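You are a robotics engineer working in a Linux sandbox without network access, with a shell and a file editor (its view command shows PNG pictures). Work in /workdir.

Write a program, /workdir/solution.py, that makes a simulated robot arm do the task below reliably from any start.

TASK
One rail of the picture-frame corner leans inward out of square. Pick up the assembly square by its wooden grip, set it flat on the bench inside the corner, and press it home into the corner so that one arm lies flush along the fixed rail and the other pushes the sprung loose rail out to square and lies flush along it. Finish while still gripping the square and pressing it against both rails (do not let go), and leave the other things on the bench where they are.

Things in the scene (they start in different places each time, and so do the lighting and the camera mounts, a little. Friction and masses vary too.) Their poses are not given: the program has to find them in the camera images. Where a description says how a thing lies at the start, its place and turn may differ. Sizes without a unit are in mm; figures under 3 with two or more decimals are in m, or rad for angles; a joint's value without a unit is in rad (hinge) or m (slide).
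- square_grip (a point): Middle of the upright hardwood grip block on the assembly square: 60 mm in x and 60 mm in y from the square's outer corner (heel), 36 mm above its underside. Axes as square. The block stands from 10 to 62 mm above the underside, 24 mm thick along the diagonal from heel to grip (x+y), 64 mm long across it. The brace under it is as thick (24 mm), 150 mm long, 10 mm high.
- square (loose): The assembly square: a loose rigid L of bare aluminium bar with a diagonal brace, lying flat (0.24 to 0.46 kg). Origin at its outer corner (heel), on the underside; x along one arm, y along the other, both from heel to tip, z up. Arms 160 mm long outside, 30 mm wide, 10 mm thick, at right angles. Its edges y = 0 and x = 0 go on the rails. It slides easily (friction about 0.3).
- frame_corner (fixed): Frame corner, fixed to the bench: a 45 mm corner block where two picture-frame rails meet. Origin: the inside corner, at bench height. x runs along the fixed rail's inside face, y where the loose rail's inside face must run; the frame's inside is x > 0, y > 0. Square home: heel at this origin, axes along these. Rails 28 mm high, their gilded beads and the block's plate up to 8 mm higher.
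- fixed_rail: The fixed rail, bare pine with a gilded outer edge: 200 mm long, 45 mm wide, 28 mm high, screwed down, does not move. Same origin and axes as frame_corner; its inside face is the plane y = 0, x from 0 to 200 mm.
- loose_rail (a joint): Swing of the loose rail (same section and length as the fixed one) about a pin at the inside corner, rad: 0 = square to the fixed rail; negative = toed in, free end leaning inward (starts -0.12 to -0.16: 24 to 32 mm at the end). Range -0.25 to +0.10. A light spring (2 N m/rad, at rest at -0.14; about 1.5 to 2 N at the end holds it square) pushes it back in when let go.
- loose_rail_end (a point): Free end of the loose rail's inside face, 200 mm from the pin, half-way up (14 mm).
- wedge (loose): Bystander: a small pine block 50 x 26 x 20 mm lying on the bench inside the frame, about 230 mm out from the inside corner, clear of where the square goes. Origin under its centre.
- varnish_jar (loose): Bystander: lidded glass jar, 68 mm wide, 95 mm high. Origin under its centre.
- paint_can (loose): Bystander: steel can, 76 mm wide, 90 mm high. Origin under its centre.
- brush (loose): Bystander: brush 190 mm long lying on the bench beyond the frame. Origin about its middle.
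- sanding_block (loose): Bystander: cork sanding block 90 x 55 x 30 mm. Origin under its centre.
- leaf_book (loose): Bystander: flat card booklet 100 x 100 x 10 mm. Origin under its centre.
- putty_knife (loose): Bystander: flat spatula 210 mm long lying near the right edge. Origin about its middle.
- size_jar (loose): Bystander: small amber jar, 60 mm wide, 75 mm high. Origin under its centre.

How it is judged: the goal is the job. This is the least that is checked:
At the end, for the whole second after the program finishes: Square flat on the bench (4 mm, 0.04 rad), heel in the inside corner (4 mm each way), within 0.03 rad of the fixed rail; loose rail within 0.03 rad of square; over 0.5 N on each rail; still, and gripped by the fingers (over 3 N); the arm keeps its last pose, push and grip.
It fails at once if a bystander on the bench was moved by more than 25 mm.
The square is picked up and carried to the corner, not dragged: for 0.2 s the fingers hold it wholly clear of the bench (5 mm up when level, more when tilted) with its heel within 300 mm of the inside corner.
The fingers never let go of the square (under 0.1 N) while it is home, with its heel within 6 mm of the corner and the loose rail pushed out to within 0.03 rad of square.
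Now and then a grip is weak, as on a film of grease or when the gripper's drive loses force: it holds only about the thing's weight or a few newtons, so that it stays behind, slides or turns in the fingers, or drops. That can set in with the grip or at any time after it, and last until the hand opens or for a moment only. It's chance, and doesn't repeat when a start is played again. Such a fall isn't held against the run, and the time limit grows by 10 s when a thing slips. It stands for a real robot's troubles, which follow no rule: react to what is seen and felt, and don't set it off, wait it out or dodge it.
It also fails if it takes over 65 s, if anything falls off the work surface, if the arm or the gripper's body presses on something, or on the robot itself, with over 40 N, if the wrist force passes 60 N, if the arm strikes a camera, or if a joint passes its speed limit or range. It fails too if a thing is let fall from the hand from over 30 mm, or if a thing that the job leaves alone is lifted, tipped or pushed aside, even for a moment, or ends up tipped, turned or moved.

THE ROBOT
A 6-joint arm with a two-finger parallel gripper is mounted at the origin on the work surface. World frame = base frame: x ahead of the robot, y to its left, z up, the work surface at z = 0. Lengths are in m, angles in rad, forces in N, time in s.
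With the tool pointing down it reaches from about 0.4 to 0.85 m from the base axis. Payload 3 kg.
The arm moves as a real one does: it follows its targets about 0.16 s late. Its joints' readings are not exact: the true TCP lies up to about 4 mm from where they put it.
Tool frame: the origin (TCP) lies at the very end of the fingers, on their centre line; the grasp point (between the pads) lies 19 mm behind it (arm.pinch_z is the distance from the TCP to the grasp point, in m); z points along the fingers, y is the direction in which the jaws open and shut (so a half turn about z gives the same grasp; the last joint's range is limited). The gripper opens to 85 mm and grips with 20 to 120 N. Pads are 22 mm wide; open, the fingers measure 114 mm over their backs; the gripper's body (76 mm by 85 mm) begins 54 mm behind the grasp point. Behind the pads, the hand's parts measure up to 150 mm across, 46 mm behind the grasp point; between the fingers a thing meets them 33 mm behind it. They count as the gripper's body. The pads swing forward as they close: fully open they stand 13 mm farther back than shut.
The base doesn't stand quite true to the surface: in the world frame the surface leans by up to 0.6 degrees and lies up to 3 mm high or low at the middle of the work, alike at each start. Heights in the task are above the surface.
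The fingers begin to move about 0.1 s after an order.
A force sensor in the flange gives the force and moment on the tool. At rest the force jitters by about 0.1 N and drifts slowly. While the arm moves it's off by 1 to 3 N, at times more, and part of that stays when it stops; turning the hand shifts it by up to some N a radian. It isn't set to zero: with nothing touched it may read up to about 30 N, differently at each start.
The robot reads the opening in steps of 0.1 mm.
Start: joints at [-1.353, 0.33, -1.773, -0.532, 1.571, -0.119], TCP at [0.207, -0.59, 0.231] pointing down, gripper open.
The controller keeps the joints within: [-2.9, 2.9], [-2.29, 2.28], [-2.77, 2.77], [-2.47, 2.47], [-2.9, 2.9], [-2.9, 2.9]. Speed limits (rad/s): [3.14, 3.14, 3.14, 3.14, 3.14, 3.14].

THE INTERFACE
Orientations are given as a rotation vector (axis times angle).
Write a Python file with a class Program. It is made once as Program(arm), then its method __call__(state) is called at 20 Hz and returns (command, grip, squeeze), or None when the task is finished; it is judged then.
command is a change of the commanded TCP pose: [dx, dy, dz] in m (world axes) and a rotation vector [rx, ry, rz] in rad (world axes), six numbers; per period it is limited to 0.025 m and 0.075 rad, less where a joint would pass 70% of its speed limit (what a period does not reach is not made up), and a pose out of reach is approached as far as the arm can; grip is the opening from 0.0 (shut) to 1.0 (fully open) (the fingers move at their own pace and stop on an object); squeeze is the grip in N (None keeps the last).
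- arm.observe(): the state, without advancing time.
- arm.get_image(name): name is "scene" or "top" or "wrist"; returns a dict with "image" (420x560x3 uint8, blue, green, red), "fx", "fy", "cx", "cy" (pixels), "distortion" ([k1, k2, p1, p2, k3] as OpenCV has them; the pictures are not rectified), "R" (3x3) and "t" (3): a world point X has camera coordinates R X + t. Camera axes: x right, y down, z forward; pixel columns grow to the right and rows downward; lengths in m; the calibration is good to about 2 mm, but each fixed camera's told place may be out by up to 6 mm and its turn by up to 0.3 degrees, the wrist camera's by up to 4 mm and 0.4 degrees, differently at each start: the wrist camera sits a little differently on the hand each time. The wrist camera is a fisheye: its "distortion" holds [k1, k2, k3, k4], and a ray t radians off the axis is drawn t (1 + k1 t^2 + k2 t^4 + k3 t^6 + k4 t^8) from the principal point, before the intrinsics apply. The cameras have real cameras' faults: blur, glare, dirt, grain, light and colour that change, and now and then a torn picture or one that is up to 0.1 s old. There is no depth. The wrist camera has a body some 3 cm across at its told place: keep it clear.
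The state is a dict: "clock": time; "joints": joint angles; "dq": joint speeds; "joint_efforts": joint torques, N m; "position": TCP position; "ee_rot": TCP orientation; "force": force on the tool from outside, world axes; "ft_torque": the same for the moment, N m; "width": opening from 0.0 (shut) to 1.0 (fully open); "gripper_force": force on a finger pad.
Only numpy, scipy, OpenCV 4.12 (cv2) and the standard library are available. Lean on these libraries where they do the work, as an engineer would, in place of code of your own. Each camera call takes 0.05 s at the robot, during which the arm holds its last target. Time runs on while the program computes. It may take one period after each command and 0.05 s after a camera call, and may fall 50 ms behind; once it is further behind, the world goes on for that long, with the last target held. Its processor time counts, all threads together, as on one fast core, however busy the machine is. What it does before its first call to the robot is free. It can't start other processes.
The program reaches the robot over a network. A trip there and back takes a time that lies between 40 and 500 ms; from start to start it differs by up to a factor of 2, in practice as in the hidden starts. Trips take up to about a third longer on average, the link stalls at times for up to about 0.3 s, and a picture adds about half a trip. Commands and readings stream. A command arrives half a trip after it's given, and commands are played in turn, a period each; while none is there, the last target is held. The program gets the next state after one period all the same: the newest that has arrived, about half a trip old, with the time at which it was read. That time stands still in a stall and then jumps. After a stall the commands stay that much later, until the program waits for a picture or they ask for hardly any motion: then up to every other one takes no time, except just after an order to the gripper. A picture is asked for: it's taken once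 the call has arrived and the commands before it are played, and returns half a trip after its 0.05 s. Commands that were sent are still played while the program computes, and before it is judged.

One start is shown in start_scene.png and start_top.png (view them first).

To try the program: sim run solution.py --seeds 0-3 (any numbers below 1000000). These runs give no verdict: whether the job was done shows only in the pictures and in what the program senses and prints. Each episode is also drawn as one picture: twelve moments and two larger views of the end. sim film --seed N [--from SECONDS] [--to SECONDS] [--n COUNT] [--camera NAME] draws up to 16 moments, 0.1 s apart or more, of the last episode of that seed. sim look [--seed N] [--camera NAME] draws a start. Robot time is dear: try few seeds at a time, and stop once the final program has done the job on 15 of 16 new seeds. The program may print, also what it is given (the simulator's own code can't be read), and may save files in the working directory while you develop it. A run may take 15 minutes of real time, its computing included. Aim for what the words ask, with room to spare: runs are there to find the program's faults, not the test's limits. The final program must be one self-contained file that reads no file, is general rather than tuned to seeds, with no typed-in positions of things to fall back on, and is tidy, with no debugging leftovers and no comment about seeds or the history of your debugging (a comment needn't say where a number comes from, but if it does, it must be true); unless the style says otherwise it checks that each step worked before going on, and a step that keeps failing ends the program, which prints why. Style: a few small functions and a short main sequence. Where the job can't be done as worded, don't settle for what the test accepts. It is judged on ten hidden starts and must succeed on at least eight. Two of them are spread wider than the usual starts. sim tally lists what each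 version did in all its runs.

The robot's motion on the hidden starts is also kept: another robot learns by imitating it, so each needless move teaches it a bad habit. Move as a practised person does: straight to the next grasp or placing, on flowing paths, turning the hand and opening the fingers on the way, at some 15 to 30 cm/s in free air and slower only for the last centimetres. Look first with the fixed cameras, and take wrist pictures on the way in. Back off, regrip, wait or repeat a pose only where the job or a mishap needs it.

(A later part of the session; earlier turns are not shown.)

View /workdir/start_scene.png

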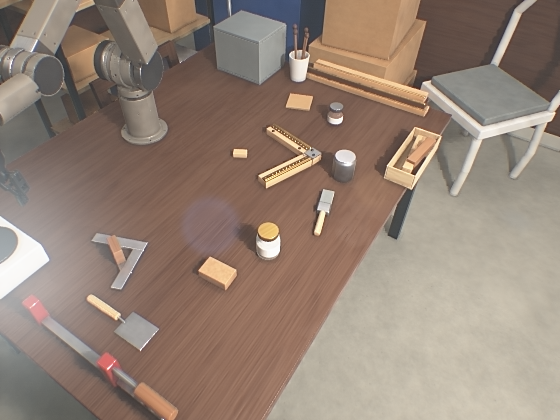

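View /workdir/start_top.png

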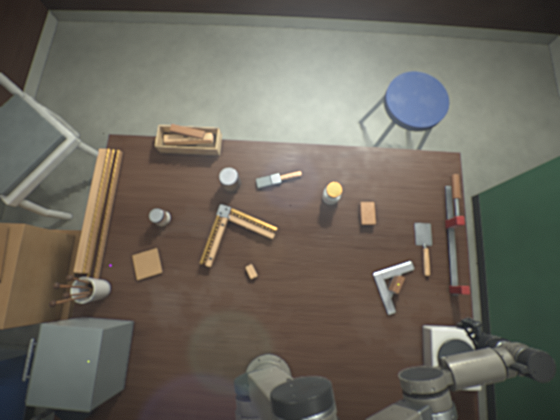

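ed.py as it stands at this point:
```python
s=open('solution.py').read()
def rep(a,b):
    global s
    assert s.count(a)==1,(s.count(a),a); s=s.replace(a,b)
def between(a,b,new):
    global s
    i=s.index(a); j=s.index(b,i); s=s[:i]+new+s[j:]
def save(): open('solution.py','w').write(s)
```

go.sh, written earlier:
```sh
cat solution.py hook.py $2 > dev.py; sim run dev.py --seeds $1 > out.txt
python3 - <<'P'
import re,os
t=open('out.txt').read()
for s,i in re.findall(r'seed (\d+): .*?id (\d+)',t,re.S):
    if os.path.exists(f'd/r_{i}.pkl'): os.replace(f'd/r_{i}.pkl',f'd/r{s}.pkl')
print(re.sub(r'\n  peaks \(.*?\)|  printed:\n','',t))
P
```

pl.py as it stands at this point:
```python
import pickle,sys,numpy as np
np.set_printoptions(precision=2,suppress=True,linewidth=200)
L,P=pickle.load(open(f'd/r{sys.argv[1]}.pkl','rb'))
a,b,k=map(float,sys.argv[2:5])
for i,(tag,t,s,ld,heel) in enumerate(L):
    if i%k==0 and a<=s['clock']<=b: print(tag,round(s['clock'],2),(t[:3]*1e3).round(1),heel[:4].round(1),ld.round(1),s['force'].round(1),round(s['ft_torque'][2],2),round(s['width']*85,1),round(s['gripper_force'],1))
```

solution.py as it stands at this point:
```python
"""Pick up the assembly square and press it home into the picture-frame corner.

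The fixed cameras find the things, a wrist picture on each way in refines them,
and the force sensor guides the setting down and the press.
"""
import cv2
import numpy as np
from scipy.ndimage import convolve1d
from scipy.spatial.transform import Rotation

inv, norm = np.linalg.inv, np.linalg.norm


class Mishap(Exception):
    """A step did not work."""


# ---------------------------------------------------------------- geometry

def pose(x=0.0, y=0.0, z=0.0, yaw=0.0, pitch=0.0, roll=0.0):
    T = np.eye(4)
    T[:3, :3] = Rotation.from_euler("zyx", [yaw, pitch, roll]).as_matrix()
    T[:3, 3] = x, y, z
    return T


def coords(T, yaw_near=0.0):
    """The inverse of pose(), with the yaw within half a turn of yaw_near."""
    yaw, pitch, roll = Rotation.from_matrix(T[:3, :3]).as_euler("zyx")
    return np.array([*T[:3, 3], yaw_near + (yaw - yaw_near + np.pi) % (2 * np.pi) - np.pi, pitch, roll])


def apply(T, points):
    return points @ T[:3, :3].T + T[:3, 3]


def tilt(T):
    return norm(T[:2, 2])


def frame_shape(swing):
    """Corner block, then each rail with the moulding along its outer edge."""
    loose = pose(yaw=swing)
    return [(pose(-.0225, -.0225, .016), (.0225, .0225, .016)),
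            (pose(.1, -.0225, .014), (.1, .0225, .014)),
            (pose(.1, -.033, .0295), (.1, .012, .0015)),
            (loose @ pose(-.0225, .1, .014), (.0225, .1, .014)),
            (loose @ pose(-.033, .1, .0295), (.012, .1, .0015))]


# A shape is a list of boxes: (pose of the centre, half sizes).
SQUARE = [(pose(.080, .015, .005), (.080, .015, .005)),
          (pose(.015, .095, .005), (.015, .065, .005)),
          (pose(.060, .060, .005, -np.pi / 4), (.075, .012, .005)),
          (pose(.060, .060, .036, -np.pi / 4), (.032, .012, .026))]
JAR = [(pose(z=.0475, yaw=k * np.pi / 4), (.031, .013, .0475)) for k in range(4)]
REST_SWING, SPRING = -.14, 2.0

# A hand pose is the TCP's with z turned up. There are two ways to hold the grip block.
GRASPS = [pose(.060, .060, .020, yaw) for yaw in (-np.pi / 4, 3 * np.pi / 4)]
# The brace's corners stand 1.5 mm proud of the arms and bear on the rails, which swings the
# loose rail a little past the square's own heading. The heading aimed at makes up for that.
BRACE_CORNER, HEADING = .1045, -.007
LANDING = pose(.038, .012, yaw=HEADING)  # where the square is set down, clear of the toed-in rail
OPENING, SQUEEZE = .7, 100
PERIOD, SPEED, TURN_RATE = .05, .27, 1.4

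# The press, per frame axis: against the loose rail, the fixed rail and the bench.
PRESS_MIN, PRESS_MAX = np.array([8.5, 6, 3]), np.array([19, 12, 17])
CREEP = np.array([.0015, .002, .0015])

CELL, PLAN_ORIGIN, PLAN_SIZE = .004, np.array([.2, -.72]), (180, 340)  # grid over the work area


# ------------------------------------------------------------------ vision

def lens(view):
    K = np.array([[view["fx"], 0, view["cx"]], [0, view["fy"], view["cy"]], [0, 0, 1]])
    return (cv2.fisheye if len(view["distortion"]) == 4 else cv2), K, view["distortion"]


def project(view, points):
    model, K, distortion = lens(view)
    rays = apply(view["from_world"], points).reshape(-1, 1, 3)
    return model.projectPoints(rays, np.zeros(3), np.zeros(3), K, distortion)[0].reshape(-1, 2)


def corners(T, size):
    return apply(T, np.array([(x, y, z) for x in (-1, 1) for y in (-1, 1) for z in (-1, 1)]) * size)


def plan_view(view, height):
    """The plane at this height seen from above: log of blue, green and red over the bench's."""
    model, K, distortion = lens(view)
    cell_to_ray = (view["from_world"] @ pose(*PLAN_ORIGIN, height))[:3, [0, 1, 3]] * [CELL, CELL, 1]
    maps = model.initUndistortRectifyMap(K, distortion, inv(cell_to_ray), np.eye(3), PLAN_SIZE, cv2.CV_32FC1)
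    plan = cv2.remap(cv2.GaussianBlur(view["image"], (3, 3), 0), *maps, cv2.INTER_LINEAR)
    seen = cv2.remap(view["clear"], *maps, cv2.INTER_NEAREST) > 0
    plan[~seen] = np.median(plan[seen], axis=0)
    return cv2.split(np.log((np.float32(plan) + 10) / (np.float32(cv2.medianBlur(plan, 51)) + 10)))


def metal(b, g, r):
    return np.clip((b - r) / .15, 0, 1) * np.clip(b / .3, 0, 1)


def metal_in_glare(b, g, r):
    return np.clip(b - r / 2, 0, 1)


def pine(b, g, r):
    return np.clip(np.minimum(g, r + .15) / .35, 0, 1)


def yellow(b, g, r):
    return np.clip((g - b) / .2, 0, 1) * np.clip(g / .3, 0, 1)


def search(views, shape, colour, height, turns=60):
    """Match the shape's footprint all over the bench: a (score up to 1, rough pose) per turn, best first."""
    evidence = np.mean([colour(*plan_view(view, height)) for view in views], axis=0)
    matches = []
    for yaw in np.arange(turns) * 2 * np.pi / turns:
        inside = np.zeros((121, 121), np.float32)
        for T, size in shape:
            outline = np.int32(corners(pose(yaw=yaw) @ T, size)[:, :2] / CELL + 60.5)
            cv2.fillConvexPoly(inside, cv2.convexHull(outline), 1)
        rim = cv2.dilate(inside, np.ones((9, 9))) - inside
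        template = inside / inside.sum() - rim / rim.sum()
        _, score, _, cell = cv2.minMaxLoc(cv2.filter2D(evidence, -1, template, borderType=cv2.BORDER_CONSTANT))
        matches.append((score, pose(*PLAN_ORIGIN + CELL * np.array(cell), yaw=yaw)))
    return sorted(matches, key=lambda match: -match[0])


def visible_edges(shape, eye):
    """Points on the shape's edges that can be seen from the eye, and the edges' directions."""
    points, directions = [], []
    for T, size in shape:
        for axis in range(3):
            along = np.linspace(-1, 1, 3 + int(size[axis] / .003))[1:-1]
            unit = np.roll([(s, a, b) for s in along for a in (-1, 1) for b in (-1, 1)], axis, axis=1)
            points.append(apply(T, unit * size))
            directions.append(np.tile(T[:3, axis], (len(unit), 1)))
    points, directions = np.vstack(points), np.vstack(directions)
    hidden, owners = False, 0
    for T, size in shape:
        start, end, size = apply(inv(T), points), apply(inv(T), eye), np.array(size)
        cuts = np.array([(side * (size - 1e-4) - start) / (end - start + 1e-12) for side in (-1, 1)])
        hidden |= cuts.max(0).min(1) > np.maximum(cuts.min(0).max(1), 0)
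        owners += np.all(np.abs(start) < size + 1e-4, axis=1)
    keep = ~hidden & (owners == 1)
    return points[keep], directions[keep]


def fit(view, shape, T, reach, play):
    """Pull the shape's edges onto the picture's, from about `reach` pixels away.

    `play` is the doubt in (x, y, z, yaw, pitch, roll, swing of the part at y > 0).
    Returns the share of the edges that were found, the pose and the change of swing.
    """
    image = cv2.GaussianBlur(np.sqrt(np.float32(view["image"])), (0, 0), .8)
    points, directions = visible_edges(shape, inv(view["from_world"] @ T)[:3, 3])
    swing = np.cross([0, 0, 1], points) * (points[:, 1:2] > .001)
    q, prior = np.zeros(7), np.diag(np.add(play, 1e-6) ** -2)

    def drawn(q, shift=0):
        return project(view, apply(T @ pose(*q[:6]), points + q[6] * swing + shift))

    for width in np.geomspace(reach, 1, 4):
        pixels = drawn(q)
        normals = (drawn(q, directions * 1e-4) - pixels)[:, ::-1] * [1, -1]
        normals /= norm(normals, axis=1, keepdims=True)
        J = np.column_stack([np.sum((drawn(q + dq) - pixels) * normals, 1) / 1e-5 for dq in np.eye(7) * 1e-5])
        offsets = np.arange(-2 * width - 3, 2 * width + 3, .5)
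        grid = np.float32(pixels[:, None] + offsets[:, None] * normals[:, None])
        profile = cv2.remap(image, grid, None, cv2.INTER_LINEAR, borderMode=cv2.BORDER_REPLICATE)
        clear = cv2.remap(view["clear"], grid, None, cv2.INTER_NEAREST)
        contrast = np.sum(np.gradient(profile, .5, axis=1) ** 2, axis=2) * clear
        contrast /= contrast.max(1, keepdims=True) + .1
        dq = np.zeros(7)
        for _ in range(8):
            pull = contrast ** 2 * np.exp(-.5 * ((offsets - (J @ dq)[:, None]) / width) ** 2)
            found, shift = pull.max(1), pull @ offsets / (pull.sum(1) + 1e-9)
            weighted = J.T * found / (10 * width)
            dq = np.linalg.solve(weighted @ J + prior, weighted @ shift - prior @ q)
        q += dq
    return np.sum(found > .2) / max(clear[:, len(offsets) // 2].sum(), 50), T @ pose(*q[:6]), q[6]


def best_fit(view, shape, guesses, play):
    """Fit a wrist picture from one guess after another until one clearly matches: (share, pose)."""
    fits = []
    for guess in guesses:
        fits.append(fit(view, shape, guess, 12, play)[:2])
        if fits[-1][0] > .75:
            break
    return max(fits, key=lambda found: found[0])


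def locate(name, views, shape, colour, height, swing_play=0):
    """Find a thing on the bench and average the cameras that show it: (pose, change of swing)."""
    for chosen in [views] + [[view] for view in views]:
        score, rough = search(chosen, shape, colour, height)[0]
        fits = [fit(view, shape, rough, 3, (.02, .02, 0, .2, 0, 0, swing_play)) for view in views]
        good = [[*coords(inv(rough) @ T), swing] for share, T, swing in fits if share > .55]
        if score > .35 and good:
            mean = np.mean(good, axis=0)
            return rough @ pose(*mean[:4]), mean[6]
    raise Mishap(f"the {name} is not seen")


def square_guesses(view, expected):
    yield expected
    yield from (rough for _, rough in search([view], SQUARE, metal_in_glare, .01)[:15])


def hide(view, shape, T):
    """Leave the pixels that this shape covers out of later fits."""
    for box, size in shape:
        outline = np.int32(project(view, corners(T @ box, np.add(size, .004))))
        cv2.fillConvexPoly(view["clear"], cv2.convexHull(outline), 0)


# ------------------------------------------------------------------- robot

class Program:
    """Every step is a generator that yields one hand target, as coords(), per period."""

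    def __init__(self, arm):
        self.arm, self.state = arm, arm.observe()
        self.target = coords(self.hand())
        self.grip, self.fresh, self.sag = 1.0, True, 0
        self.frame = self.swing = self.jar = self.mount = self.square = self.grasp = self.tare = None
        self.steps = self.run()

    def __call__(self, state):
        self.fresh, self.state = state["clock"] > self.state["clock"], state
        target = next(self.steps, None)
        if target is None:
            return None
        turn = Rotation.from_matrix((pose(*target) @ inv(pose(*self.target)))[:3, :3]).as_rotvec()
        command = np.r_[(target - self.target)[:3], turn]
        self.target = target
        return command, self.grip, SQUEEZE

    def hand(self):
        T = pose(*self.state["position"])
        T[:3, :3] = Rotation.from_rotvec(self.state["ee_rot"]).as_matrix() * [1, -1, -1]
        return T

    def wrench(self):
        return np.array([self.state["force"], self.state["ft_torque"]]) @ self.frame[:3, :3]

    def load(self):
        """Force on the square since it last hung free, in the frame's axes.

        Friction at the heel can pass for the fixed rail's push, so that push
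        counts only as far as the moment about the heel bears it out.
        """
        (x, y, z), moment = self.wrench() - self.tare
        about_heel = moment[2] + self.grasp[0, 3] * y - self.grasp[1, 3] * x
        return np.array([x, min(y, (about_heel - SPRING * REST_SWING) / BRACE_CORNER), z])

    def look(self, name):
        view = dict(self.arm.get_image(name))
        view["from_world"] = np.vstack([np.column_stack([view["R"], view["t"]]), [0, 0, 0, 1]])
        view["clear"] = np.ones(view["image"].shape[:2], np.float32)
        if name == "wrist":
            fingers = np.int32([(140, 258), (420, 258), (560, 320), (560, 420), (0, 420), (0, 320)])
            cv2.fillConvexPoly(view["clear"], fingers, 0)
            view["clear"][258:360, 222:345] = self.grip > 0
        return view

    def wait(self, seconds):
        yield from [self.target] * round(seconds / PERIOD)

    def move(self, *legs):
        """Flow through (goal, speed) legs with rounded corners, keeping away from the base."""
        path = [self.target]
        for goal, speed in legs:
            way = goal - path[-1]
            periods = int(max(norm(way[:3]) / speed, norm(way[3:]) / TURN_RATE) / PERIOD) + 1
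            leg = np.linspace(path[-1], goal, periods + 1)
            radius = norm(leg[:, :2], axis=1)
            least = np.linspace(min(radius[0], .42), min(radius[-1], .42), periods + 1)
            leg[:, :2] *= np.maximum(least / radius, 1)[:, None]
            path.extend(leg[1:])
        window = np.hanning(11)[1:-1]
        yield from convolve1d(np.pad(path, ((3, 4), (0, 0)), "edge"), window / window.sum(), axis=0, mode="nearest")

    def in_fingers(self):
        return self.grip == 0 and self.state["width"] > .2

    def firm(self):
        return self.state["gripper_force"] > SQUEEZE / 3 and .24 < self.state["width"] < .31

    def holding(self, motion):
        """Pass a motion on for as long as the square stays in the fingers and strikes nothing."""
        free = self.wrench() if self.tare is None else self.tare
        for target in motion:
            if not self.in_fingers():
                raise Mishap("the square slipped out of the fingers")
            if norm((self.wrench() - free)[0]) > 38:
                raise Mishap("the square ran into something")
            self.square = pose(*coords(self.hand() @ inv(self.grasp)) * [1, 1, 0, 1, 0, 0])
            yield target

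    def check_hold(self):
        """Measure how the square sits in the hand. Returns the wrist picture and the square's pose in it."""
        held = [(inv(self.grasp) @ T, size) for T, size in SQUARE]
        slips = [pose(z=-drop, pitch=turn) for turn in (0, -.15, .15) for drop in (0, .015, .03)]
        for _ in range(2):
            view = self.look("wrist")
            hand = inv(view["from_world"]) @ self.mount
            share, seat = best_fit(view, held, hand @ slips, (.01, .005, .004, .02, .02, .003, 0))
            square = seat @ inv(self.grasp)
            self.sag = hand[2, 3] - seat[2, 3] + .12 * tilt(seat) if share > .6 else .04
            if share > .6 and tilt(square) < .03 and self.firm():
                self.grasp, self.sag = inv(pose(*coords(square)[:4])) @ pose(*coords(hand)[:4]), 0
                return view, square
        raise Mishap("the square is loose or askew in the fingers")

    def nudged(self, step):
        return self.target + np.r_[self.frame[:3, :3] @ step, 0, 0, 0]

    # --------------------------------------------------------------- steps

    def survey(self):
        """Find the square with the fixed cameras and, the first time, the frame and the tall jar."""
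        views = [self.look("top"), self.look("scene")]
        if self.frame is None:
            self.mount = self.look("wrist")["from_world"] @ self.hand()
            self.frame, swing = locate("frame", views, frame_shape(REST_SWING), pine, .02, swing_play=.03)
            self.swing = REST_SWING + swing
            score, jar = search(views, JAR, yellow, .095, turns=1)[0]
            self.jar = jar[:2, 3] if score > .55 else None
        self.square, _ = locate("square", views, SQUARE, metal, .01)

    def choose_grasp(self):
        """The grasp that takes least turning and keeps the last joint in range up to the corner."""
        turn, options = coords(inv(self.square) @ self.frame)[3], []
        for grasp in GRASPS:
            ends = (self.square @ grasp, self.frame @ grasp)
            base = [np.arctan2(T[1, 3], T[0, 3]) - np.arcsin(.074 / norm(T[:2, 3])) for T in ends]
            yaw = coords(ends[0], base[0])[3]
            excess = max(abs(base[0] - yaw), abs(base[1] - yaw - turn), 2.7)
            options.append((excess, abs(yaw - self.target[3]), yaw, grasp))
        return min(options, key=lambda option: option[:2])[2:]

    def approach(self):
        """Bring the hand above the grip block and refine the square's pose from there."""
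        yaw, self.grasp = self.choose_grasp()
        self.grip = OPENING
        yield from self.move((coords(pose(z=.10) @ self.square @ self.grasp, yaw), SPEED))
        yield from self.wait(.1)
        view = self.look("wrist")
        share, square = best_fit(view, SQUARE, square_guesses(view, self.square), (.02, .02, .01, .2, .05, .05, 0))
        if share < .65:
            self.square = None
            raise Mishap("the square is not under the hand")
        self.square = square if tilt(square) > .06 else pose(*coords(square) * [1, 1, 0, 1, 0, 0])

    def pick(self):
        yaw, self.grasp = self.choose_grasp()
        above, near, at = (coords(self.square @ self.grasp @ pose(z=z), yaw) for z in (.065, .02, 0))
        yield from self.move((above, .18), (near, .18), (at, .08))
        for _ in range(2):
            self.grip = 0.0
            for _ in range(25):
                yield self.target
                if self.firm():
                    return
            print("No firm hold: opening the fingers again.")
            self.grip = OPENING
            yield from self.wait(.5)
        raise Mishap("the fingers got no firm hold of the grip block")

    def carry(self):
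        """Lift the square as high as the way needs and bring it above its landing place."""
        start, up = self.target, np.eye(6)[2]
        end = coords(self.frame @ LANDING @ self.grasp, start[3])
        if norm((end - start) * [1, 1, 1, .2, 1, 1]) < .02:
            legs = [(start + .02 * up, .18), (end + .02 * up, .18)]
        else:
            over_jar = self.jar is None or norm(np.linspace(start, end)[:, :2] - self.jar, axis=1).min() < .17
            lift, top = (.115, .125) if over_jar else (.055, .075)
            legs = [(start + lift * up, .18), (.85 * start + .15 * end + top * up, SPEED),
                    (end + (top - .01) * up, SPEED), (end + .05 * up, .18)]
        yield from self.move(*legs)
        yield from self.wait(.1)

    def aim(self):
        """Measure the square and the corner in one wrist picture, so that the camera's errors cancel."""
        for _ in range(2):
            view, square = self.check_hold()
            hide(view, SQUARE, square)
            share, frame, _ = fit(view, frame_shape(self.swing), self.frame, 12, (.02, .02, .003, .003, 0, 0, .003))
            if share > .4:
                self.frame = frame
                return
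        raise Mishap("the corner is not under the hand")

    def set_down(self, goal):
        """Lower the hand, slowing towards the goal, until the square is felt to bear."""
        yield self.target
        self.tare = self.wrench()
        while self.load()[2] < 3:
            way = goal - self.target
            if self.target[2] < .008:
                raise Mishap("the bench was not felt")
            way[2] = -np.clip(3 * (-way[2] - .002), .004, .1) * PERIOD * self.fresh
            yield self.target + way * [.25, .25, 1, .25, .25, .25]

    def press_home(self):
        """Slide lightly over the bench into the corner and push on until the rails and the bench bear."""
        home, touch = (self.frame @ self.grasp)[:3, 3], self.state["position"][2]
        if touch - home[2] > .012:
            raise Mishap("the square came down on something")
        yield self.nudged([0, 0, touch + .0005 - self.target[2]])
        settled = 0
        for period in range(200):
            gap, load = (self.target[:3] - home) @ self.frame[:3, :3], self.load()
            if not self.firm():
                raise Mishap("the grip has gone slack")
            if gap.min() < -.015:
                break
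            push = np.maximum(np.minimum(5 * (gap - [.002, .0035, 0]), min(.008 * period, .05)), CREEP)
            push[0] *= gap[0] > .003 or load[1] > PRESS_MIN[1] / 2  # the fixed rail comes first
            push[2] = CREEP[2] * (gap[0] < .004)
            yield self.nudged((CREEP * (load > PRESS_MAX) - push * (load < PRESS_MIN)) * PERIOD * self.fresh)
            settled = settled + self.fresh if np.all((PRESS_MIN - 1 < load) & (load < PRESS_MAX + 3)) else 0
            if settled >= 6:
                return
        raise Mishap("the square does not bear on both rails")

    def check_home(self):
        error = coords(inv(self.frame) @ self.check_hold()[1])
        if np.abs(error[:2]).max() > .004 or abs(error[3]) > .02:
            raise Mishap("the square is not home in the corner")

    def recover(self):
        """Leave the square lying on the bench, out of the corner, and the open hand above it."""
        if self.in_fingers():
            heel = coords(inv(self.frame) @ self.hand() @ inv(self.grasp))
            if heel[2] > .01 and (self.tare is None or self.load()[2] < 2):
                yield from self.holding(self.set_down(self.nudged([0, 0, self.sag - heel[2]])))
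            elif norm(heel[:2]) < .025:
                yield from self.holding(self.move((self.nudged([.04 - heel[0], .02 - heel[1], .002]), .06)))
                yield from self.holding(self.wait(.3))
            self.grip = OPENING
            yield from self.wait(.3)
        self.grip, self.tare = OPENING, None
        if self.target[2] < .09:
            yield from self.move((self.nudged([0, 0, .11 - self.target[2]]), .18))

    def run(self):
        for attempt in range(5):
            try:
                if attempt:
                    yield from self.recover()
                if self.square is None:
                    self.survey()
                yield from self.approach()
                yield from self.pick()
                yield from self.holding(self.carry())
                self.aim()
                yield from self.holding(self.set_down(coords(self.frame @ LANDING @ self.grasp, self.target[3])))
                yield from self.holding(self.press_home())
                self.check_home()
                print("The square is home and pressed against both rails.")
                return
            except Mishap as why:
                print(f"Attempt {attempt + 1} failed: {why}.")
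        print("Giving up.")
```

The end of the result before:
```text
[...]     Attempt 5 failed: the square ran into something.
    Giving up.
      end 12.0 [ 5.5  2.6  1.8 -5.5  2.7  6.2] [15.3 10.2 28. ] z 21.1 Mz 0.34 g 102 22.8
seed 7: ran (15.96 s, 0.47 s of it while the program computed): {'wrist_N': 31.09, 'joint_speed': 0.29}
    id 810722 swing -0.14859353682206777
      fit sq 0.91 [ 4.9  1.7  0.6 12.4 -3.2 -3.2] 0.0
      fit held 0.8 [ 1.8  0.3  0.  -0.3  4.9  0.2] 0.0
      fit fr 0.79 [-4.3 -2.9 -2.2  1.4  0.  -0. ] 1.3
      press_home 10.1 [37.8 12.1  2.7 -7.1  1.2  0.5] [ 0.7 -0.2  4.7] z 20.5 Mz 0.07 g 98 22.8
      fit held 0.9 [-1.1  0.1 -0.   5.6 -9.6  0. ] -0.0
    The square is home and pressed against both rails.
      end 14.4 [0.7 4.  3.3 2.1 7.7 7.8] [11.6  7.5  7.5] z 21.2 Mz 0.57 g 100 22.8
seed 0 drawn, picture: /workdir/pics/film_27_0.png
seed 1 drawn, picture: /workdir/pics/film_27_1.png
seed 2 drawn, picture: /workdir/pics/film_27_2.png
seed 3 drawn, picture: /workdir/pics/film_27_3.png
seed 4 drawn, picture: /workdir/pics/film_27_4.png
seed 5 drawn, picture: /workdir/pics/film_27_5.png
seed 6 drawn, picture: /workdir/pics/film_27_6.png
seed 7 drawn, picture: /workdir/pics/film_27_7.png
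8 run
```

```bash
cd /workdir; sed -i "s/s\['force'\].round(1),round(s\['ft_torque'\]\[2\],2),round(s\['width'\]\*85,1),/(s['joints'][:5]*1e3).round(1),/" pl.py; python3 pl.py 6 10.2 12.2 2; echo; python3 pl.py 4 12.1 17 4; echo; python3 pl.py 2 10.4 17.3 5; echo; python3 pl.py 3 11.4 12.9 3; echo;python3 pl.py 5 5 12 10
```

```text
set_down 10.2 [403.5 190.8  19. ] [37.9 12.3  1.9 -7. ] [-0.1 -0.8  0.5] [  274.8   655.7 -2526.  -1611.4  1569.4] 98.0
press_home 10.31 [403.5 190.8  21.3] [37.7 12.2  1.8 -7. ] [1.5 0.2 6.4] [  274.8   657.3 -2525.8 -1613.5  1569.5] 98.7
press_home 10.38 [404.  191.3  21.3] [37.5 12.2  1.9 -7. ] [ 3.6  0.6 13. ] [  274.8   658.3 -2525.6 -1615.3  1569.5] 99.8
press_home 10.48 [406.1 193.2  21.5] [37.1 12.   1.9 -7. ] [ 5.2 -0.  20.8] [  274.8   659.9 -2525.3 -1617.7  1569.5] 100.8
press_home 10.58 [408.2 194.5  21.6] [36.9 12.   2.  -6.9] [ 5.   0.2 20.6] [  274.9   660.7 -2525.1 -1619.1  1569.5] 100.7
press_home 10.71 [413.2 196.1  21.7] [36.9 12.   2.  -7. ] [ 5.   0.  20.6] [  274.9   660.7 -2525.1 -1619.1  1569.5] 100.7
press_home 10.81 [418.2 196.9  21.8] [36.5 11.6  2.  -7.3] [ 2.9  2.7 16.8] [  275.4   660.2 -2523.1 -1616.3  1569.4] 100.4
press_home 10.92 [423.2 197.2  21.8] [34.5  9.8  2.  -7.3] [ 3.5  1.8 14.3] [  277.9   658.9 -2514.4 -1605.7  1569.4] 100.0
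press_home 11.01 [428.2 197.3  21.8] [31.3  7.9  1.9 -7. ] [ 3.6  0.4 12.8] [  279.4   658.1 -2502.2 -1592.3  1569.5] 99.8
press_home 11.12 [433.1 197.3  21.8] [26.4  6.2  1.9 -7. ] [ 2.9  0.6 12.3] [  279.6   657.5 -2485.7 -1575.1  1569.5] 99.7
press_home 11.22 [436.2 197.3  21.8] [21.9  4.6  2.  -7. ] [ 1.9  0.4 10.4] [  279.6   657.5 -2470.4 -1559.8  1569.5] 99.6
press_home 11.29 [438.  197.4  21.8] [18.6  3.5  2.  -7.1] [2.9 0.5 7.6] [  279.6   657.5 -2459.3 -1548.5  1569.5] 99.3
press_home 11.41 [438.  197.4  21.9] [13.7  2.5  1.9 -5.8] [10.4  8.9 20.4] [  279.1   657.5 -2442.9 -1531.3  1567.6] 100.9
press_home 11.5 [438.  197.4  22.1] [10.1  2.5  1.9 -5.4] [12.   9.6 20.2] [  277.7   657.5 -2432.3 -1520.5  1565.4] 100.9
press_home 11.58 [438.  197.4  22.2] [ 7.8  2.5  1.9 -5.4] [11.7 10.7 18.2] [  276.4   657.5 -2425.3 -1513.2  1564.6] 100.6
press_home 11.71 [438.  197.4  22.4] [ 6.   2.6  1.9 -5.5] [12.2 10.7 19. ] [  275.4   657.5 -2420.1 -1507.9  1564.1] 100.6
press_home 11.8 [438.  197.4  22.5] [ 5.7  2.6  1.9 -5.5] [12.9 10.6 21. ] [  275.2   657.5 -2419.  -1506.6  1564.1] 100.9
press_home 11.91 [438.  197.4  22.7] [ 5.6  2.6  1.9 -5.5] [14.3 10.3 24.3] [  275.1   657.4 -2418.6 -1506.   1564. ] 101.5
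press_home 12.0 [438.  197.4  22.8] [ 5.5  2.6  1.8 -5.5] [15.1 10.1 26.6] [  275.1   657.5 -2418.4 -1505.7  1564. ] 101.9

press_home 12.13 [526.  237.3  22. ] [37.6 12.  -1.5 -7.1] [0.8 0.2 5.8] [  293.8   724.4 -2093.1 -1247.6  1572.1] 98.7
press_home 12.3 [530.7 240.1  22. ] [37.1 11.7 -1.4 -7. ] [ 2.4  1.6 14.5] [  293.8   725.9 -2092.5 -1250.2  1572.1] 99.9
press_home 12.53 [538.5 240.8  22. ] [37.  11.6 -1.4 -7. ] [ 2.1  1.1 14.4] [  293.8   726.2 -2092.3 -1250.9  1572.1] 99.8
press_home 12.74 [548.5 239.8  22. ] [33.4  9.6 -0.  -7.1] [ 0.6  0.2 -0.7] [  293.8   726.3 -2078.  -1236.5  1572.1] 98.0
press_home 12.94 [557.7 238.2  22. ] [25.3  5.1  1.2 -7.1] [ 0.9 -0.4 -0.2] [  293.7   732.8 -2046.8 -1212.2  1572.1] 98.0
press_home 13.14 [561.5 237.8  22. ] [16.   4.2  0.1 -7. ] [ 0.9 -0.3 -0.2] [  287.4   743.6 -2016.  -1189.8  1572.1] 98.0
press_home 13.34 [562.4 238.   21.7] [ 7.6  4.1 -0.3 -7.4] [ 1.8 -0.1  0.3] [  280.7   752.2 -1991.  -1172.5  1572.2] 98.2
press_home 13.54 [562.5 238.4  21.4] [ 3.7  3.8 -0.5 -7.3] [ 1.4  0.4 -0.7] [  278.    756.6 -1978.6 -1164.2  1572.1] 98.1
press_home 13.71 [562.6 238.8  21.1] [ 2.7  3.5 -0.8 -7. ] [ 2.4 -0.2  0.2] [  277.7   758.4 -1975.  -1162.3  1572.2] 98.2
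press_home 13.93 [562.7 239.2  20.8] [ 2.4  3.3 -1.1 -7.1] [ 2.3 -0.2  0.3] [  277.7   759.9 -1973.4 -1162.2  1572.2] 98.1
press_home 14.14 [562.7 239.6  20.6] [ 2.1  3.2 -1.2 -7.1] [ 2.9 -0.1  3.2] [  277.7   760.8 -1972.4 -1162.3  1572.2] 98.4
press_home 14.32 [562.8 239.9  20.6] [ 1.8  3.  -1.4 -7.1] [ 4.1 -0.7  6.8] [  277.7   761.6 -1971.4 -1162.3  1572.1] 99.0
press_home 14.5 [562.9 240.3  20.6] [ 1.5  2.8 -1.4 -7.1] [ 4.7 -1.   9.5] [  277.8   762.2 -1970.5 -1162.3  1572.1] 99.3
press_home 14.71 [563.  240.7  20.6] [ 1.2  2.7 -1.4 -7.1] [ 4.5 -1.2  8.3] [  277.7   762.7 -1969.7 -1162.3  1572.2] 99.3
press_home 14.92 [563.1 241.1  20.6] [ 1.   2.6 -1.4 -7.2] [ 4.3 -0.6  8.2] [  277.7   763.2 -1968.9 -1162.3  1572.1] 99.3
press_home 15.12 [563.2 241.5  20.6] [ 0.7  2.5 -1.4 -8. ] [4.2 0.9 7.1] [  277.7   763.6 -1968.2 -1162.3  1572.1] 99.0
press_home 15.34 [563.3 241.9  20.6] [ 0.5  2.4 -1.4 -8.1] [4.3 1.7 6.6] [  277.7   764.  -1967.6 -1162.3  1572.1] 98.9
press_home 15.53 [563.4 242.3  20.6] [ 0.3  2.4 -1.4 -8.1] [5.3 2.5 8.9] [  277.7   764.1 -1966.6 -1161.1  1572. ] 99.4
press_home 15.74 [564.  242.5  20.6] [ 0.1  2.3 -1.3 -9.1] [5.5 3.7 8. ] [  277.7   764.1 -1966.  -1160.3  1572. ] 99.1
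press_home 15.93 [564.4 242.9  20.6] [-0.   2.3 -1.3 -9.1] [5.2 4.2 6.4] [  277.6   764.1 -1965.4 -1159.5  1572. ] 98.9
press_home 16.13 [564.8 243.1  20.6] [-0.9  2.2 -1.4 -9.5] [6.8 6.6 9.3] [  277.2   765.4 -1963.  -1159.1  1571.9] 99.2
press_home 16.34 [564.8 243.1  20.7] [-1.1  2.1 -1.5 -9.5] [14.4  7.4 17.9] [  277.2   765.7 -1961.5 -1157.1  1571.9] 100.4
press_home 16.52 [564.8 243.1  21. ] [-1.3  1.9 -1.5 -9.3] [20.5  7.9 23.8] [  277.3   765.8 -1960.5 -1156.1  1571.8] 101.1
press_home 16.72 [564.5 243.2  21.3] [-1.3  1.9 -1.5 -9.4] [21.7  7.6 25.1] [  277.3   765.9 -1960.2 -1155.7  1571.9] 101.4

set_down 10.48 [392.1  35.8  18.1] [37.9 12.2 -0.3 -7.1] [ 0.5 -0.4  1.9] [  -99.8   700.8 -2693.4 -1823.   1572.1] 98.2
press_home 10.76 [395.   37.7  20.8] [37.  12.  -0.3 -7. ] [ 6.5 -0.6 25.9] [  -99.7   706.6 -2692.6 -1831.5  1572.1] 101.4
press_home 11.0 [406.7  39.5  21. ] [36.9 12.  -0.4 -7. ] [1.9 0.1 9.3] [  -99.7   702.8 -2691.1 -1824.2  1572.1] 99.2
press_home 11.25 [419.1  37.8  21. ] [29.6  9.4 -0.1 -9.8] [ 0.9 -0.3  0.2] [  -94.9   684.2 -2665.4 -1777.1  1572.1] 98.3
press_home 11.51 [427.   36.6  21. ] [17.6  5.5  0.6 -7.8] [ 0.8 -0.3 -0.1] [  -89.2   668.  -2625.3 -1721.7  1572.1] 98.0
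press_home 11.76 [428.7  36.7  20.7] [ 7.   4.1  0.8 -7.8] [ 0.8 -0.6  0.5] [  -89.1   659.7 -2592.  -1680.1  1572.1] 98.0
press_home 11.99 [428.8  37.2  20.3] [ 3.2  3.6  0.7 -7.8] [2.6 0.  1. ] [  -89.1   658.  -2579.7 -1666.   1572.1] 98.1
press_home 12.25 [429.   37.7  19.9] [ 2.   3.4  1.  -7.7] [ 2.5 -0.2 -0.8] [  -89.1   658.  -2577.  -1664.4  1572.1] 98.0
press_home 12.51 [429.1  38.1  19.6] [ 1.9  2.5  1.2 -6. ] [ 2.6 -0.  -0.2] [  -87.3   658.  -2576.1 -1664.4  1572.1] 98.0
press_home 12.75 [429.2  38.6  19.2] [ 2.   2.   0.6 -6.2] [1.2 1.3 0.9] [  -86.1   659.8 -2575.2 -1664.4  1572.1] 98.2
press_home 12.99 [429.3  39.1  19.3] [ 2.2  2.  -0.4 -6.6] [ 8.4  0.1 19.3] [  -85.    662.9 -2574.6 -1665.8  1570.7] 100.5
press_home 13.24 [429.4  39.6  19.7] [ 1.9  2.  -0.4 -7. ] [ 8.9  2.2 19.5] [  -84.4   663.6 -2574.  -1666.9  1569.7] 100.7
press_home 13.5 [430.   40.   19.8] [ 1.8  1.9 -0.4 -7.3] [ 6.   5.7 13.1] [  -83.7   663.6 -2573.7 -1666.8  1568.5] 99.9
press_home 13.76 [430.4  39.9  19.8] [ 1.5  1.6 -0.3 -6.8] [6.1 8.2 6.3] [  -82.7   663.7 -2572.9 -1666.7  1567.8] 99.0
press_home 13.98 [430.8  39.8  19.6] [ 1.1  1.4 -0.1 -6.4] [5.7 8.9 0.3] [  -82.2   663.7 -2572.  -1666.6  1567.4] 98.4
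press_home 14.22 [431.1  39.7  19.5] [ 0.7  1.4 -0.1 -6.3] [6.3 9.6 3.3] [  -82.2   663.8 -2570.8 -1665.4  1567.2] 99.1
press_home 14.51 [431.5  39.7  19.1] [ 0.3  1.3 -0.  -6.3] [ 6.3 10.   1. ] [  -82.2   663.7 -2569.6 -1664.6  1567.2] 98.5
press_home 14.74 [431.9  39.6  18.7] [-0.2  1.3  0.  -6.4] [ 5.9 10.1 -1.2] [  -82.2   663.8 -2568.6 -1664.   1567.1] 98.3
press_home 15.0 [432.1  39.5  18.5] [-0.7  1.4 -0.1 -6.3] [9.5 9.6 7.8] [  -82.2   664.8 -2567.1 -1664.1  1566.6] 99.7
press_home 15.23 [432.1  39.5  18.7] [-0.9  1.4 -0.4 -6.3] [18.8  9.  22.6] [  -82.2   665.8 -2566.4 -1664.2  1566.3] 101.6
press_home 15.51 [431.8  39.6  19.1] [-0.9  1.4 -0.4 -6.3] [21.   8.2 25.3] [  -82.2   665.8 -2566.4 -1664.2  1566.3] 101.9
press_home 15.75 [431.4  39.7  19.5] [-0.9  1.5 -0.4 -6.4] [21.1  8.3 25.2] [  -82.2   665.8 -2566.3 -1664.2  1566.3] 101.9
press_home 16.01 [431.   39.8  19.9] [-0.9  1.4 -0.4 -6.2] [20.9  8.2 25.2] [  -82.2   665.9 -2566.4 -1664.2  1566.3] 101.9
press_home 16.26 [430.7  39.8  20.2] [-0.9  1.4 -0.4 -6.2] [20.9  8.3 25. ] [  -82.2   665.8 -2566.4 -1664.2  1566.3] 101.9
press_home 16.51 [430.3  39.9  20.6] [-0.9  1.4 -0.4 -6.3] [20.9  8.2 25.3] [  -82.2   665.8 -2566.3 -1664.2  1566.3] 101.9
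press_home 16.76 [430.  40.  21.] [-0.9  1.5 -0.4 -6.3] [21.   8.2 25.2] [  -82.3   665.9 -2566.3 -1664.1  1566.3] 101.9
press_home 16.98 [429.9  40.   21.1] [-0.8  1.4 -0.3 -6.2] [11.1 10.3 11.9] [  -82.2   664.9 -2566.3 -1662.8  1566.4] 100.2
press_home 17.19 [429.9  40.   21.1] [-0.8  1.4 -0.2 -6.3] [9.1 8.5 6.9] [  -82.2   664.3 -2566.3 -1662.1  1566.5] 99.5

press_home 11.52 [486.3 123.3  21.9] [27.2  6.3  2.7 -7. ] [ 1.9 -0.   5.4] [   98.1   657.2 -2404.8 -1491.8  1569.7] 99.0
press_home 11.65 [490.8 123.8  21.9] [21.   5.3  3.  -7. ] [ 1.5  2.4 -0.2] [   99.5   657.2 -2384.  -1470.1  1569.5] 98.1
press_home 11.82 [492.8 124.2  21.9] [11.4  5.2  4.9 -7.2] [ 3.   4.6 -0.9] [   99.3   657.2 -2355.9 -1445.1  1568.3] 98.1
press_home 11.97 [493.6 124.4  21.6] [ 5.4  5.   6.3 -7.2] [ 3.5  6.2 -0.9] [   99.4   657.2 -2338.3 -1429.7  1567.4] 98.2
press_home 12.11 [493.9 124.4  21.4] [ 2.6  5.   6.9 -7.2] [ 5.   6.3 -0.9] [   99.3   657.3 -2330.  -1422.4  1567. ] 98.2
press_home 12.27 [494.1 124.6  21.2] [ 0.9  5.   6.9 -7.2] [5.5 6.2 1.4] [   99.3   658.7 -2325.  -1419.3  1566.7] 98.3
press_home 12.43 [494.3 124.6  21. ] [ 0.3  5.   6.6 -7.2] [6.7 6.7 2.6] [   99.3   659.9 -2323.  -1418.4  1566.6] 98.6
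press_home 12.57 [494.5 124.6  20.9] [ 0.2  4.9  6.3 -7.2] [8.7 6.3 3.7] [   99.3   660.8 -2322.1 -1418.3  1566.6] 98.9
press_home 12.72 [494.5 124.6  20.9] [ 0.1  4.9  5.9 -7.2] [10.2  6.2  3.9] [   99.3   661.9 -2321.6 -1418.2  1566.6] 99.0

pick 5.3 [ 420.2 -264.8   20. ] [   31.6   728.7     0.3 -2332.6] [0. 0. 0.] [ -709.6   662.2 -2367.4 -1455.8  1570.7] 0.0
carry 5.78 [ 420.2 -264.8   25.7] [   30.8   730.8     0.5 -2335.1] [0. 0. 0.] [ -712.1   666.  -2364.  -1459.9  1571.1] 97.9
carry 6.28 [ 420.5 -227.4   83.5] [   29.4   732.2    17.  -2335.9] [0. 0. 0.] [ -712.9   604.3 -2363.5 -1399.6  1571.1] 35.3
carry 6.78 [421.8 -98.3  93.4] [   15.3   676.9    70.1 -2108.7] [0. 0. 0.] [ -624.2   373.3 -2439.7 -1250.8  1571.1] 35.4
carry 7.29 [423.1  34.6  90.7] [   -8.4   519.2    72.6 -1568.4] [0. 0. 0.] [ -352.7   292.5 -2564.  -1284.6  1571.1] 35.3
carry 7.78 [424.3 167.4  88. ] [  -14.3   350.7    71.6 -1042.4] [0. 0. 0.] [  -47.4   295.5 -2577.2 -1302.9  1571.1] 35.3
carry 8.29 [425.6 296.   83.1] [  -1.3  170.5   71.4 -498.8] [0. 0. 0.] [  256.9   361.5 -2454.3 -1253.   1571.1] 35.3
set_down 8.78 [425.7 313.6  70. ] [  27.5   43.8   65.5 -104.1] [0. 0. 0.] [  448.4   451.1 -2294.9 -1183.   1572.1] 35.3
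set_down 9.62 [428.2 315.4  37.1] [ 39.4  14.1  44.2 -11.2] [-0.  -0.1  0.5] [  493.4   531.9 -2257.2 -1218.2  1572. ] 35.3
set_down 10.09 [428.3 315.5  25.6] [38.2 12.4 18.3 -7.5] [ 0.2 -0.1 -0.4] [  494.    622.  -2251.1 -1301.9  1572. ] 35.3
set_down 10.64 [428.3 315.5  23.1] [38.  12.2  5.3 -7.1] [ 0.4 -0.1 -0.6] [  494.1   667.4 -2247.9 -1344.6  1572. ] 35.3
set_down 11.12 [428.3 315.5  21.1] [38.  12.2  2.7 -7.1] [ 0.1  0.2 -0.5] [  494.1   676.  -2247.4 -1352.5  1572. ] 35.3
set_down 11.63 [428.3 315.5  19.1] [37.9 12.1  0.9 -7.1] [ 0.6 -0.2  1.8] [  494.1   683.  -2246.6 -1359.1  1572. ] 35.6
```

```bash
cd /workdir; cat > e4.py <<'E'
from ed import *
between('PRESS_MIN, PRESS_MAX =','CELL,','''PRESS_MIN, PRESS_MAX = np.array([4.5, 6, 2.5]), np.array([14, 14, 24])
CREEP = np.array([.0015, .004, .002])
SEATED = np.array([.003, .006, .0007])  # how near home the hand must be for a light load to count

''')
rep('''        Friction at the heel can pass for the fixed rail's push, so that push
        counts only as far as the moment about the heel bears it out.
''','''        Friction can pass for a rail's push. It is taken off the loose rail's, and the
        fixed rail's counts only as far as the moment about the heel bears it out.
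''')
rep('np.array([x, min(y,','np.array([x - .3 * y - .25 * z, min(y,')
rep('> SQUEEZE / 3 and','> 20 and')
rep('[0]) > 38','[0]) > 45')
rep('''            share, frame, _ = fit(view, frame_shape(self.swing), self.frame, 12, (.02, .02, .003, .003, 0, 0, .003))
''','''            self.frame[2, 3] = GRIP_HEIGHT + .001 - np.clip(self.grasp[2, 3], .014, .026)
            share, frame, _ = fit(view, frame_shape(self.swing), self.frame, 12, (.02, .02, .0003, .003, 0, 0, .003))
''')
rep('GRASPS = [pose(.060, .060, .020, yaw)','GRIP_HEIGHT = .02\nGRASPS = [pose(.060, .060, GRIP_HEIGHT, yaw)')
rep('-np.clip(3 * (-way[2] - .002), .004, .1)','-np.clip(3.5 * (-way[2] - .001), .003, .1)')
between('        home, touch =','        raise Mishap("the square does not bear','''        home, touch = (self.frame @ pose(yaw=HEADING) @ self.grasp)[:3, 3], self.state["position"][2]
        if touch - home[2] > .008:
            raise Mishap("the square came down on something")
        home[2] = touch
        yield self.nudged([0, 0, touch + .001 - self.target[2]])
        bears, settled = np.zeros(3, bool), 0
        for period in range(200):
            ahead, gap = (np.array([self.target[:3], self.state["position"]]) - home) @ self.frame[:3, :3]
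            if not self.firm():
                raise Mishap("the grip has gone slack")
            if ahead.min() < -.015:
                break
            load, bore = self.load(), bears
            bears = load > np.where(gap < SEATED, PRESS_MIN, .7 * PRESS_MAX) - 2 * bore
            push = np.maximum(np.minimum(5 * (ahead - [.001, .0035, 0]), min(.008 * period, .05)), CREEP)
            if ahead[0] > .005:
                push[1:] = push[0] * max(ahead[1] - .003, 0) / ahead[0], 0
            step = (.003 * (load > PRESS_MAX) - push * ~bears) * PERIOD * self.fresh
            yield self.nudged(step + .15 * CREEP * (bears & ~bore))  # take back what the arm has yet to follow
            settled = settled + self.fresh if np.all(bears & (load < PRESS_MAX + 3)) else 0
            if settled >= 8:
                return
''')
rep('''                yield from self.holding(self.move((self.nudged([.04 - heel[0], .02 - heel[1], .002]), .06)))
                yield from self.holding(self.wait(.3))
''','''                yield from self.move((self.nudged([.04 - heel[0], .02 - heel[1], .002]), .06))
                yield from self.holding(self.wait(.3))
''')
save()
E
python3 e4.py; bash go.sh 0-7 | grep -v drawn
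```

```text
seed 0: ran (15.01 s, 0.5 s of it while the program computed): {'wrist_N': 33.59, 'joint_speed': 0.37}
    id 512440 swing -0.13686012902377911
      fit sq 0.83 [-1.4 -4.1  3.6  2.9  9.2  2.8] -0.0
      fit held 0.81 [-0.5 -1.3  1.8  2.4  1.   0.1] 0.0
      fit fr 0.69 [ 1.5  3.2 -0.   0.9  0.  -0. ] 0.7
      press_home 10.1 [38.  12.3  0.9 -7.1  0.9  1.1] [-0.1  0.8  4.1] z 21.9 Mz -0.01 g 99 22.8
      fit held 0.95 [-0.4 -0.9 -2.  11.8 -9.3 -0.1] 0.0
    The square is home and pressed against both rails.
      end 13.3 [ 0.7  1.2 -1.3  2.7  2.1  4.6] [ 8.8 10.2 20.1] z 22.0 Mz 0.73 g 101 22.8
seed 1: ran (15.21 s, 0.48 s of it while the program computed): {'wrist_N': 19.94, 'joint_speed': 0.21}
    id 198153 swing -0.14856100258020616
      fit sq 0.85 [-6.1  2.5  0.  13.6 -4.5  3.3] 0.0
      fit held 0.91 [ 0.1  1.8 -1.5  2.6  0.3 -0. ] -0.0
      fit fr 0.63 [-2.6  6.9  0.   1.3  0.   0. ] 0.0
      press_home 10.6 [37.8 12.1  0.3 -7.1 -0.1 -1.2] [-0.6 -0.9  3.3] z 21.2 Mz -0.02 g 98 22.8
      fit held 0.94 [-0.3  0.2 -0.2  1.3 -4.3  0. ] -0.0
    The square is home and pressed against both rails.
      end 13.6 [-0.2  2.2 -0.  -5.6 -0.7  1.7] [7.  9.  9.3] z 21.4 Mz 0.7 g 99 22.8
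seed 2: ran (45.13 s, 0.47 s of it while the program computed): {'wrist_N': 51.65, 'joint_speed': 0.38}
    id 917652 swing -0.14163947472722177
      fit sq 0.85 [-8.1 -1.9 -0.3  4.7 -2.1 -4.3] 0.0
      fit held 0.84 [ 0.6 -1.8 -1.5 -0.6  2.6 -0. ] 0.0
      fit fr 0.72 [-7.8  6.5 -0.   0.6  0.   0. ] 0.0
      press_home 10.6 [37.7 12.1 -1.  -7.1  0.1 -1.3] [-0.2 -0.1  7.3] z 19.9 Mz -0.02 g 99 22.8
    Attempt 1 failed: the square ran into something.
      recover 13.8 [-0.8  1.4 -1.  -6.7  1.8  2.7] [ 5.5  5.8 41.2] z 20.1 Mz 0.7 g 103 22.8
      fit sq 0.87 [ 0.3  0.3 -0.  -2.1 -2.1 -6.9] -0.0
      fit held 0.49 [-6.3 -1.6 -0.5  0.6  4.2  0.1] 0.0
      fit held 0.89 [-4.5 -2.  -4.  -2.3 10.6 -0.2] -0.0
      fit held 0.51 [-5.8 -1.3 -0.4  0.6  3.5  0. ] 0.0
      fit held 0.87 [-4.  -1.9 -5.6 -1.7  4.8 -0.2] -0.0
    Attempt 2 failed: the square is loose or askew in the fingers.
      recover 19.9 [40.2 16.6 13.7 -9.3 -3.5 -0.7] [0. 0. 0.] z 33.8 Mz 0.0 g 7 23.8
    Attempt 3 failed: the bench was not felt.
      fit sq 0.84 [-4.2  1.3 -0.4 -2.4  2.9 -2.5] -0.0
      fit held 0.86 [ 0.1 -1.7 -2.9  0.4  2.  -0. ] -0.0
      fit fr 0.59 [-0.7 -0.2 -0.   0.6  0.  -0. ] 0.0
      press_home 38.5 [37.9 11.9  0.4 -6.6 -0.3 -1.4] [-0.4  0.   4.2] z 21.3 Mz -0.03 g 98 22.8
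      fit held 0.89 [-0.5  0.3 -1.3  3.7 -3.  -0. ] -0.0
    The square is home and pressed against both rails.
      end 43.5 [ 0.3  1.7 -1.3 -2.4 -3.4  1.4] [ 7.3 10.8 24.4] z 21.6 Mz 0.86 g 102 22.8
seed 3: ran (15.88 s, 0.47 s of it while the program computed): {'wrist_N': 19.7, 'joint_speed': 0.56}
    id 519889 swing -0.15151332392629915
      fit sq 0.9 [-0.5 -2.7  1.2  2.1  1.8  0.6] 0.0
      fit held 0.89 [ 0.  -0.4 -0.1  2.3 -2.7 -0.2] 0.0
      fit fr 0.74 [-0.  -5.1 -0.   0.8  0.  -0. ] 0.8
      press_home 11.2 [37.6 12.4  0.4 -7.1  2.1  1.3] [0.5 0.5 8.9] z 21.3 Mz 0.05 g 99 22.8
      fit held 0.88 [-0.1 -0.4 -0.1  2.7 -5.6 -0.1] -0.0
    The square is home and pressed against both rails.
      end 14.3 [-0.   3.3  0.4 -4.6  1.1  3.3] [ 7.5  7.6 10.3] z 21.7 Mz 0.57 g 101 22.8
seed 4: ran (48.59 s, 0.45 s of it while the program computed): {'wrist_N': 47.82, 'joint_speed': 0.32}
    id 296897 swing -0.1423451763808256
      fit sq 0.89 [ 5.2 -4.8 -4.5 19.9 -2.3  2.9] -0.0
      fit held 0.92 [ 2.2 -1.  -5.   0.8  2.3  0.3] -0.0
      fit fr 0.61 [-9.7  1.3 -0.   2.1  0.  -0. ] 0.0
      press_home 11.3 [37.7 12.1  0.6 -7.1  0.  -1.4] [ 0.8 -0.1  3.8] z 21.5 Mz -0.01 g 98 22.8
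    Attempt 1 failed: the square ran into something.
      recover 13.6 [ 0.4  2.3  0.6 -6.8 -1.  -0.9] [21.3  0.3 27.9] z 21.6 Mz 0.93 g 102 22.8
      fit sq 0.87 [ 0.6  0.7 -2.7 -2.2  9.   4.9] -0.0
      fit held 0.95 [ 0.4 -0.9 -4.4  2.8 -3.7 -0.1] -0.0
      fit fr 0.64 [ 1.1  0.1 -0.   1.4  0.   0. ] 0.0
      press_home 21.9 [38.  12.1  0.1 -6.6 -0.3 -0.7] [-0.4  0.2  3.2] z 21.0 Mz 0.03 g 98 22.8
    Attempt 2 failed: the square ran into something.
      recover 24.4 [-0.9  1.9  0.1 -7.1 -0.5 -0.5] [15.   8.3 29. ] z 21.1 Mz 1.07 g 102 22.8
      fit sq 0.91 [ 1.   0.5 -2.9  0.4  7.5  5.1] -0.0
      fit held 0.95 [ 0.  -0.9 -4.4  3.1 -4.2 -0.1] -0.0
      fit fr 0.62 [ 0.1 -0.1 -0.   1.2  0.   0. ] 0.0
      press_home 32.7 [37.9 11.8  0.1 -6.4  0.2 -0.9] [0.1 0.6 3.9] z 21.0 Mz 0.01 g 98 22.8
    Attempt 3 failed: the square ran into something.
      recover 35.4 [-0.9  1.9  0.2 -7.1 -0.4 -1.5] [14.7  8.3 30.3] z 21.1 Mz 1.06 g 102 22.8
      fit sq 0.87 [ 0.9  0.6 -2.6  0.1  7.7  3.1] -0.0
      fit held 0.95 [-0.  -0.9 -4.4  2.9 -3.8 -0.1] -0.0
      fit fr 0.62 [-0.1 -0.1 -0.   0.9  0.   0. ] 0.0
      press_home 43.9 [37.9 12.   0.1 -6.6  0.3 -0.7] [-0.6  0.6  5.2] z 21.0 Mz 0.01 g 99 22.8
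      fit held 0.83 [-0.4  0.2 -1.1 10.5 -2.2 -0.1] 0.0
    The square is home and pressed against both rails.
      end 46.8 [-0.6  1.6 -2.   3.  -2.9 -0.2] [8.6 7.  8.3] z 20.4 Mz 0.55 g 56 23.2
seed 5: ran (16.7 s, 0.44 s of it while the program computed): {'wrist_N': 23.86, 'joint_speed': 0.2}
    id 270888 swing -0.14923825661833165
      fit sq 0.89 [-0.7 -3.5 -2.2  8.3 -3.1  2.8] 0.0
      fit held 0.86 [ 0.  -2.  -2.5 -4.  -8.6  0.1] -0.0
      fit fr 0.6 [-3.5 -4.1 -0.   1.5  0.  -0. ] 0.0
      press_home 11.6 [38.  12.  -0.1 -7.1 -0.6 -1.8] [-0.2  0.2  3.1] z 20.8 Mz -0.03 g 72 23.1
      fit held 0.85 [ -0.4   0.4   1.6   9.  -12.2   0.1] -0.0
    The square is home and pressed against both rails.
      end 15.0 [-1.   0.8 -1.5  0.8 -3.8  1.8] [10.2  7.7  8.6] z 18.6 Mz 0.59 g 72 23.1
seed 6: stopped at 13.32 s: the force at the wrist passed 60 N (13.32 s, 0.44 s of it while the program computed): {'wrist_N': 60.11, 'joint_speed': 0.21}
    id 371601 swing -0.14389434783884128
      fit sq 0.87 [ 1.9  1.6  1.4  5.4 -5.5 -1.3] -0.0
      fit held 0.82 [ 1.2 -1.4  0.8  1.3 -4.3 -0.1] 0.0
      fit fr 0.59 [-3.1  0.2 -0.   0.9  0.  -0. ] 0.9
      press_home 10.6 [37.8 12.2 -0.1 -6.9  1.2  1. ] [-0.2 -0.2  3.3] z 20.9 Mz 0.02 g 98 22.8
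    Attempt 1 failed: the square ran into something.
      recover 13.1 [-0.1  2.5 -0.1 -6.8  1.2  0.9] [18.7 -4.8 36.5] z 20.9 Mz 0.41 g 103 22.8
seed 7: stopped at 45.93 s: the force at the wrist passed 60 N (45.93 s, 0.44 s of it while the program computed): {'wrist_N': 60.22, 'joint_speed': 0.29}
    id 810722 swing -0.14859353682206777
      fit sq 0.91 [ 4.9  1.7  0.7 12.2 -3.1 -3.7] 0.0
      fit held 0.83 [ 1.8  0.3  0.  -0.5  5.2  0.2] 0.0
      fit fr 0.67 [-3.  -0.7 -0.   0.6  0.  -0. ] 0.4
      press_home 10.6 [37.8 12.2 -0.4 -7.1  1.1  0.5] [-0.6 -0.2  4.1] z 20.5 Mz 0.05 g 98 22.8
    Attempt 1 failed: the square ran into something.
      recover 14.4 [-1.3  3.2 -0.6 -6.2  1.9  4.6] [ 3.2 13.5 40.2] z 20.5 Mz 0.96 g 103 22.8
      fit sq 0.89 [ 1.6 -1.3  1.1 -3.8 -2.2 -4. ] -0.0
      fit held 0.82 [-1.8  0.9  1.   4.  -2.6  0.1] 0.0
      fit fr 0.47 [-1.   1.2 -0.   0.4  0.   0. ] 0.3
      press_home 22.5 [37.7 12.1  0.2 -7.   1.3  0.5] [-0.7  0.3  3.9] z 21.1 Mz 0.01 g 98 22.8
    Attempt 2 failed: the square ran into something.
      recover 24.8 [ 0.   2.2  0.2 -6.6  0.9  0.5] [19.2 -3.8 33. ] z 21.2 Mz 0.59 g 103 22.8
      fit sq 0.9 [ 0.7  1.   0.7 -0.  -3.5 -3. ] -0.0
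      fit held 0.81 [-0.6  0.9  0.2  1.5 -2.9 -0.1] 0.0
      fit fr 0.48 [-0.1 -0.2 -0.   0.4  0.   0. ] 0.2
      press_home 32.8 [38.1 11.7  0.2 -6.2  1.   0.5] [0.  0.2 3.3] z 21.1 Mz 0.02 g 98 22.8
    Attempt 3 failed: the square ran into something.
      recover 35.1 [-0.   2.4  0.2 -6.8  1.   1.3] [20.  -3.6 35.8] z 21.2 Mz 0.62 g 103 22.8
      fit sq 0.89 [ 0.6  0.8  0.7  0.9 -3.4 -1.9] -0.0
      fit held 0.81 [-1.   0.9  0.3  2.  -4.7 -0. ] 0.0
      fit fr 0.46 [ 0.1  0.6 -0.   0.3  0.   0. ] 0.3
      press_home 43.2 [37.6 11.9  0.2 -7.2  1.4 -0.1] [ 0.7 -0.2  4.6] z 21.1 Mz 0.01 g 98 22.8
    Attempt 4 failed: the square ran into something.
      recover 45.6 [-0.1  2.3  0.3 -6.6  1.5  0.8] [19.3 -4.  36.1] z 21.2 Mz 0.62 g 103 22.8
8 run
```

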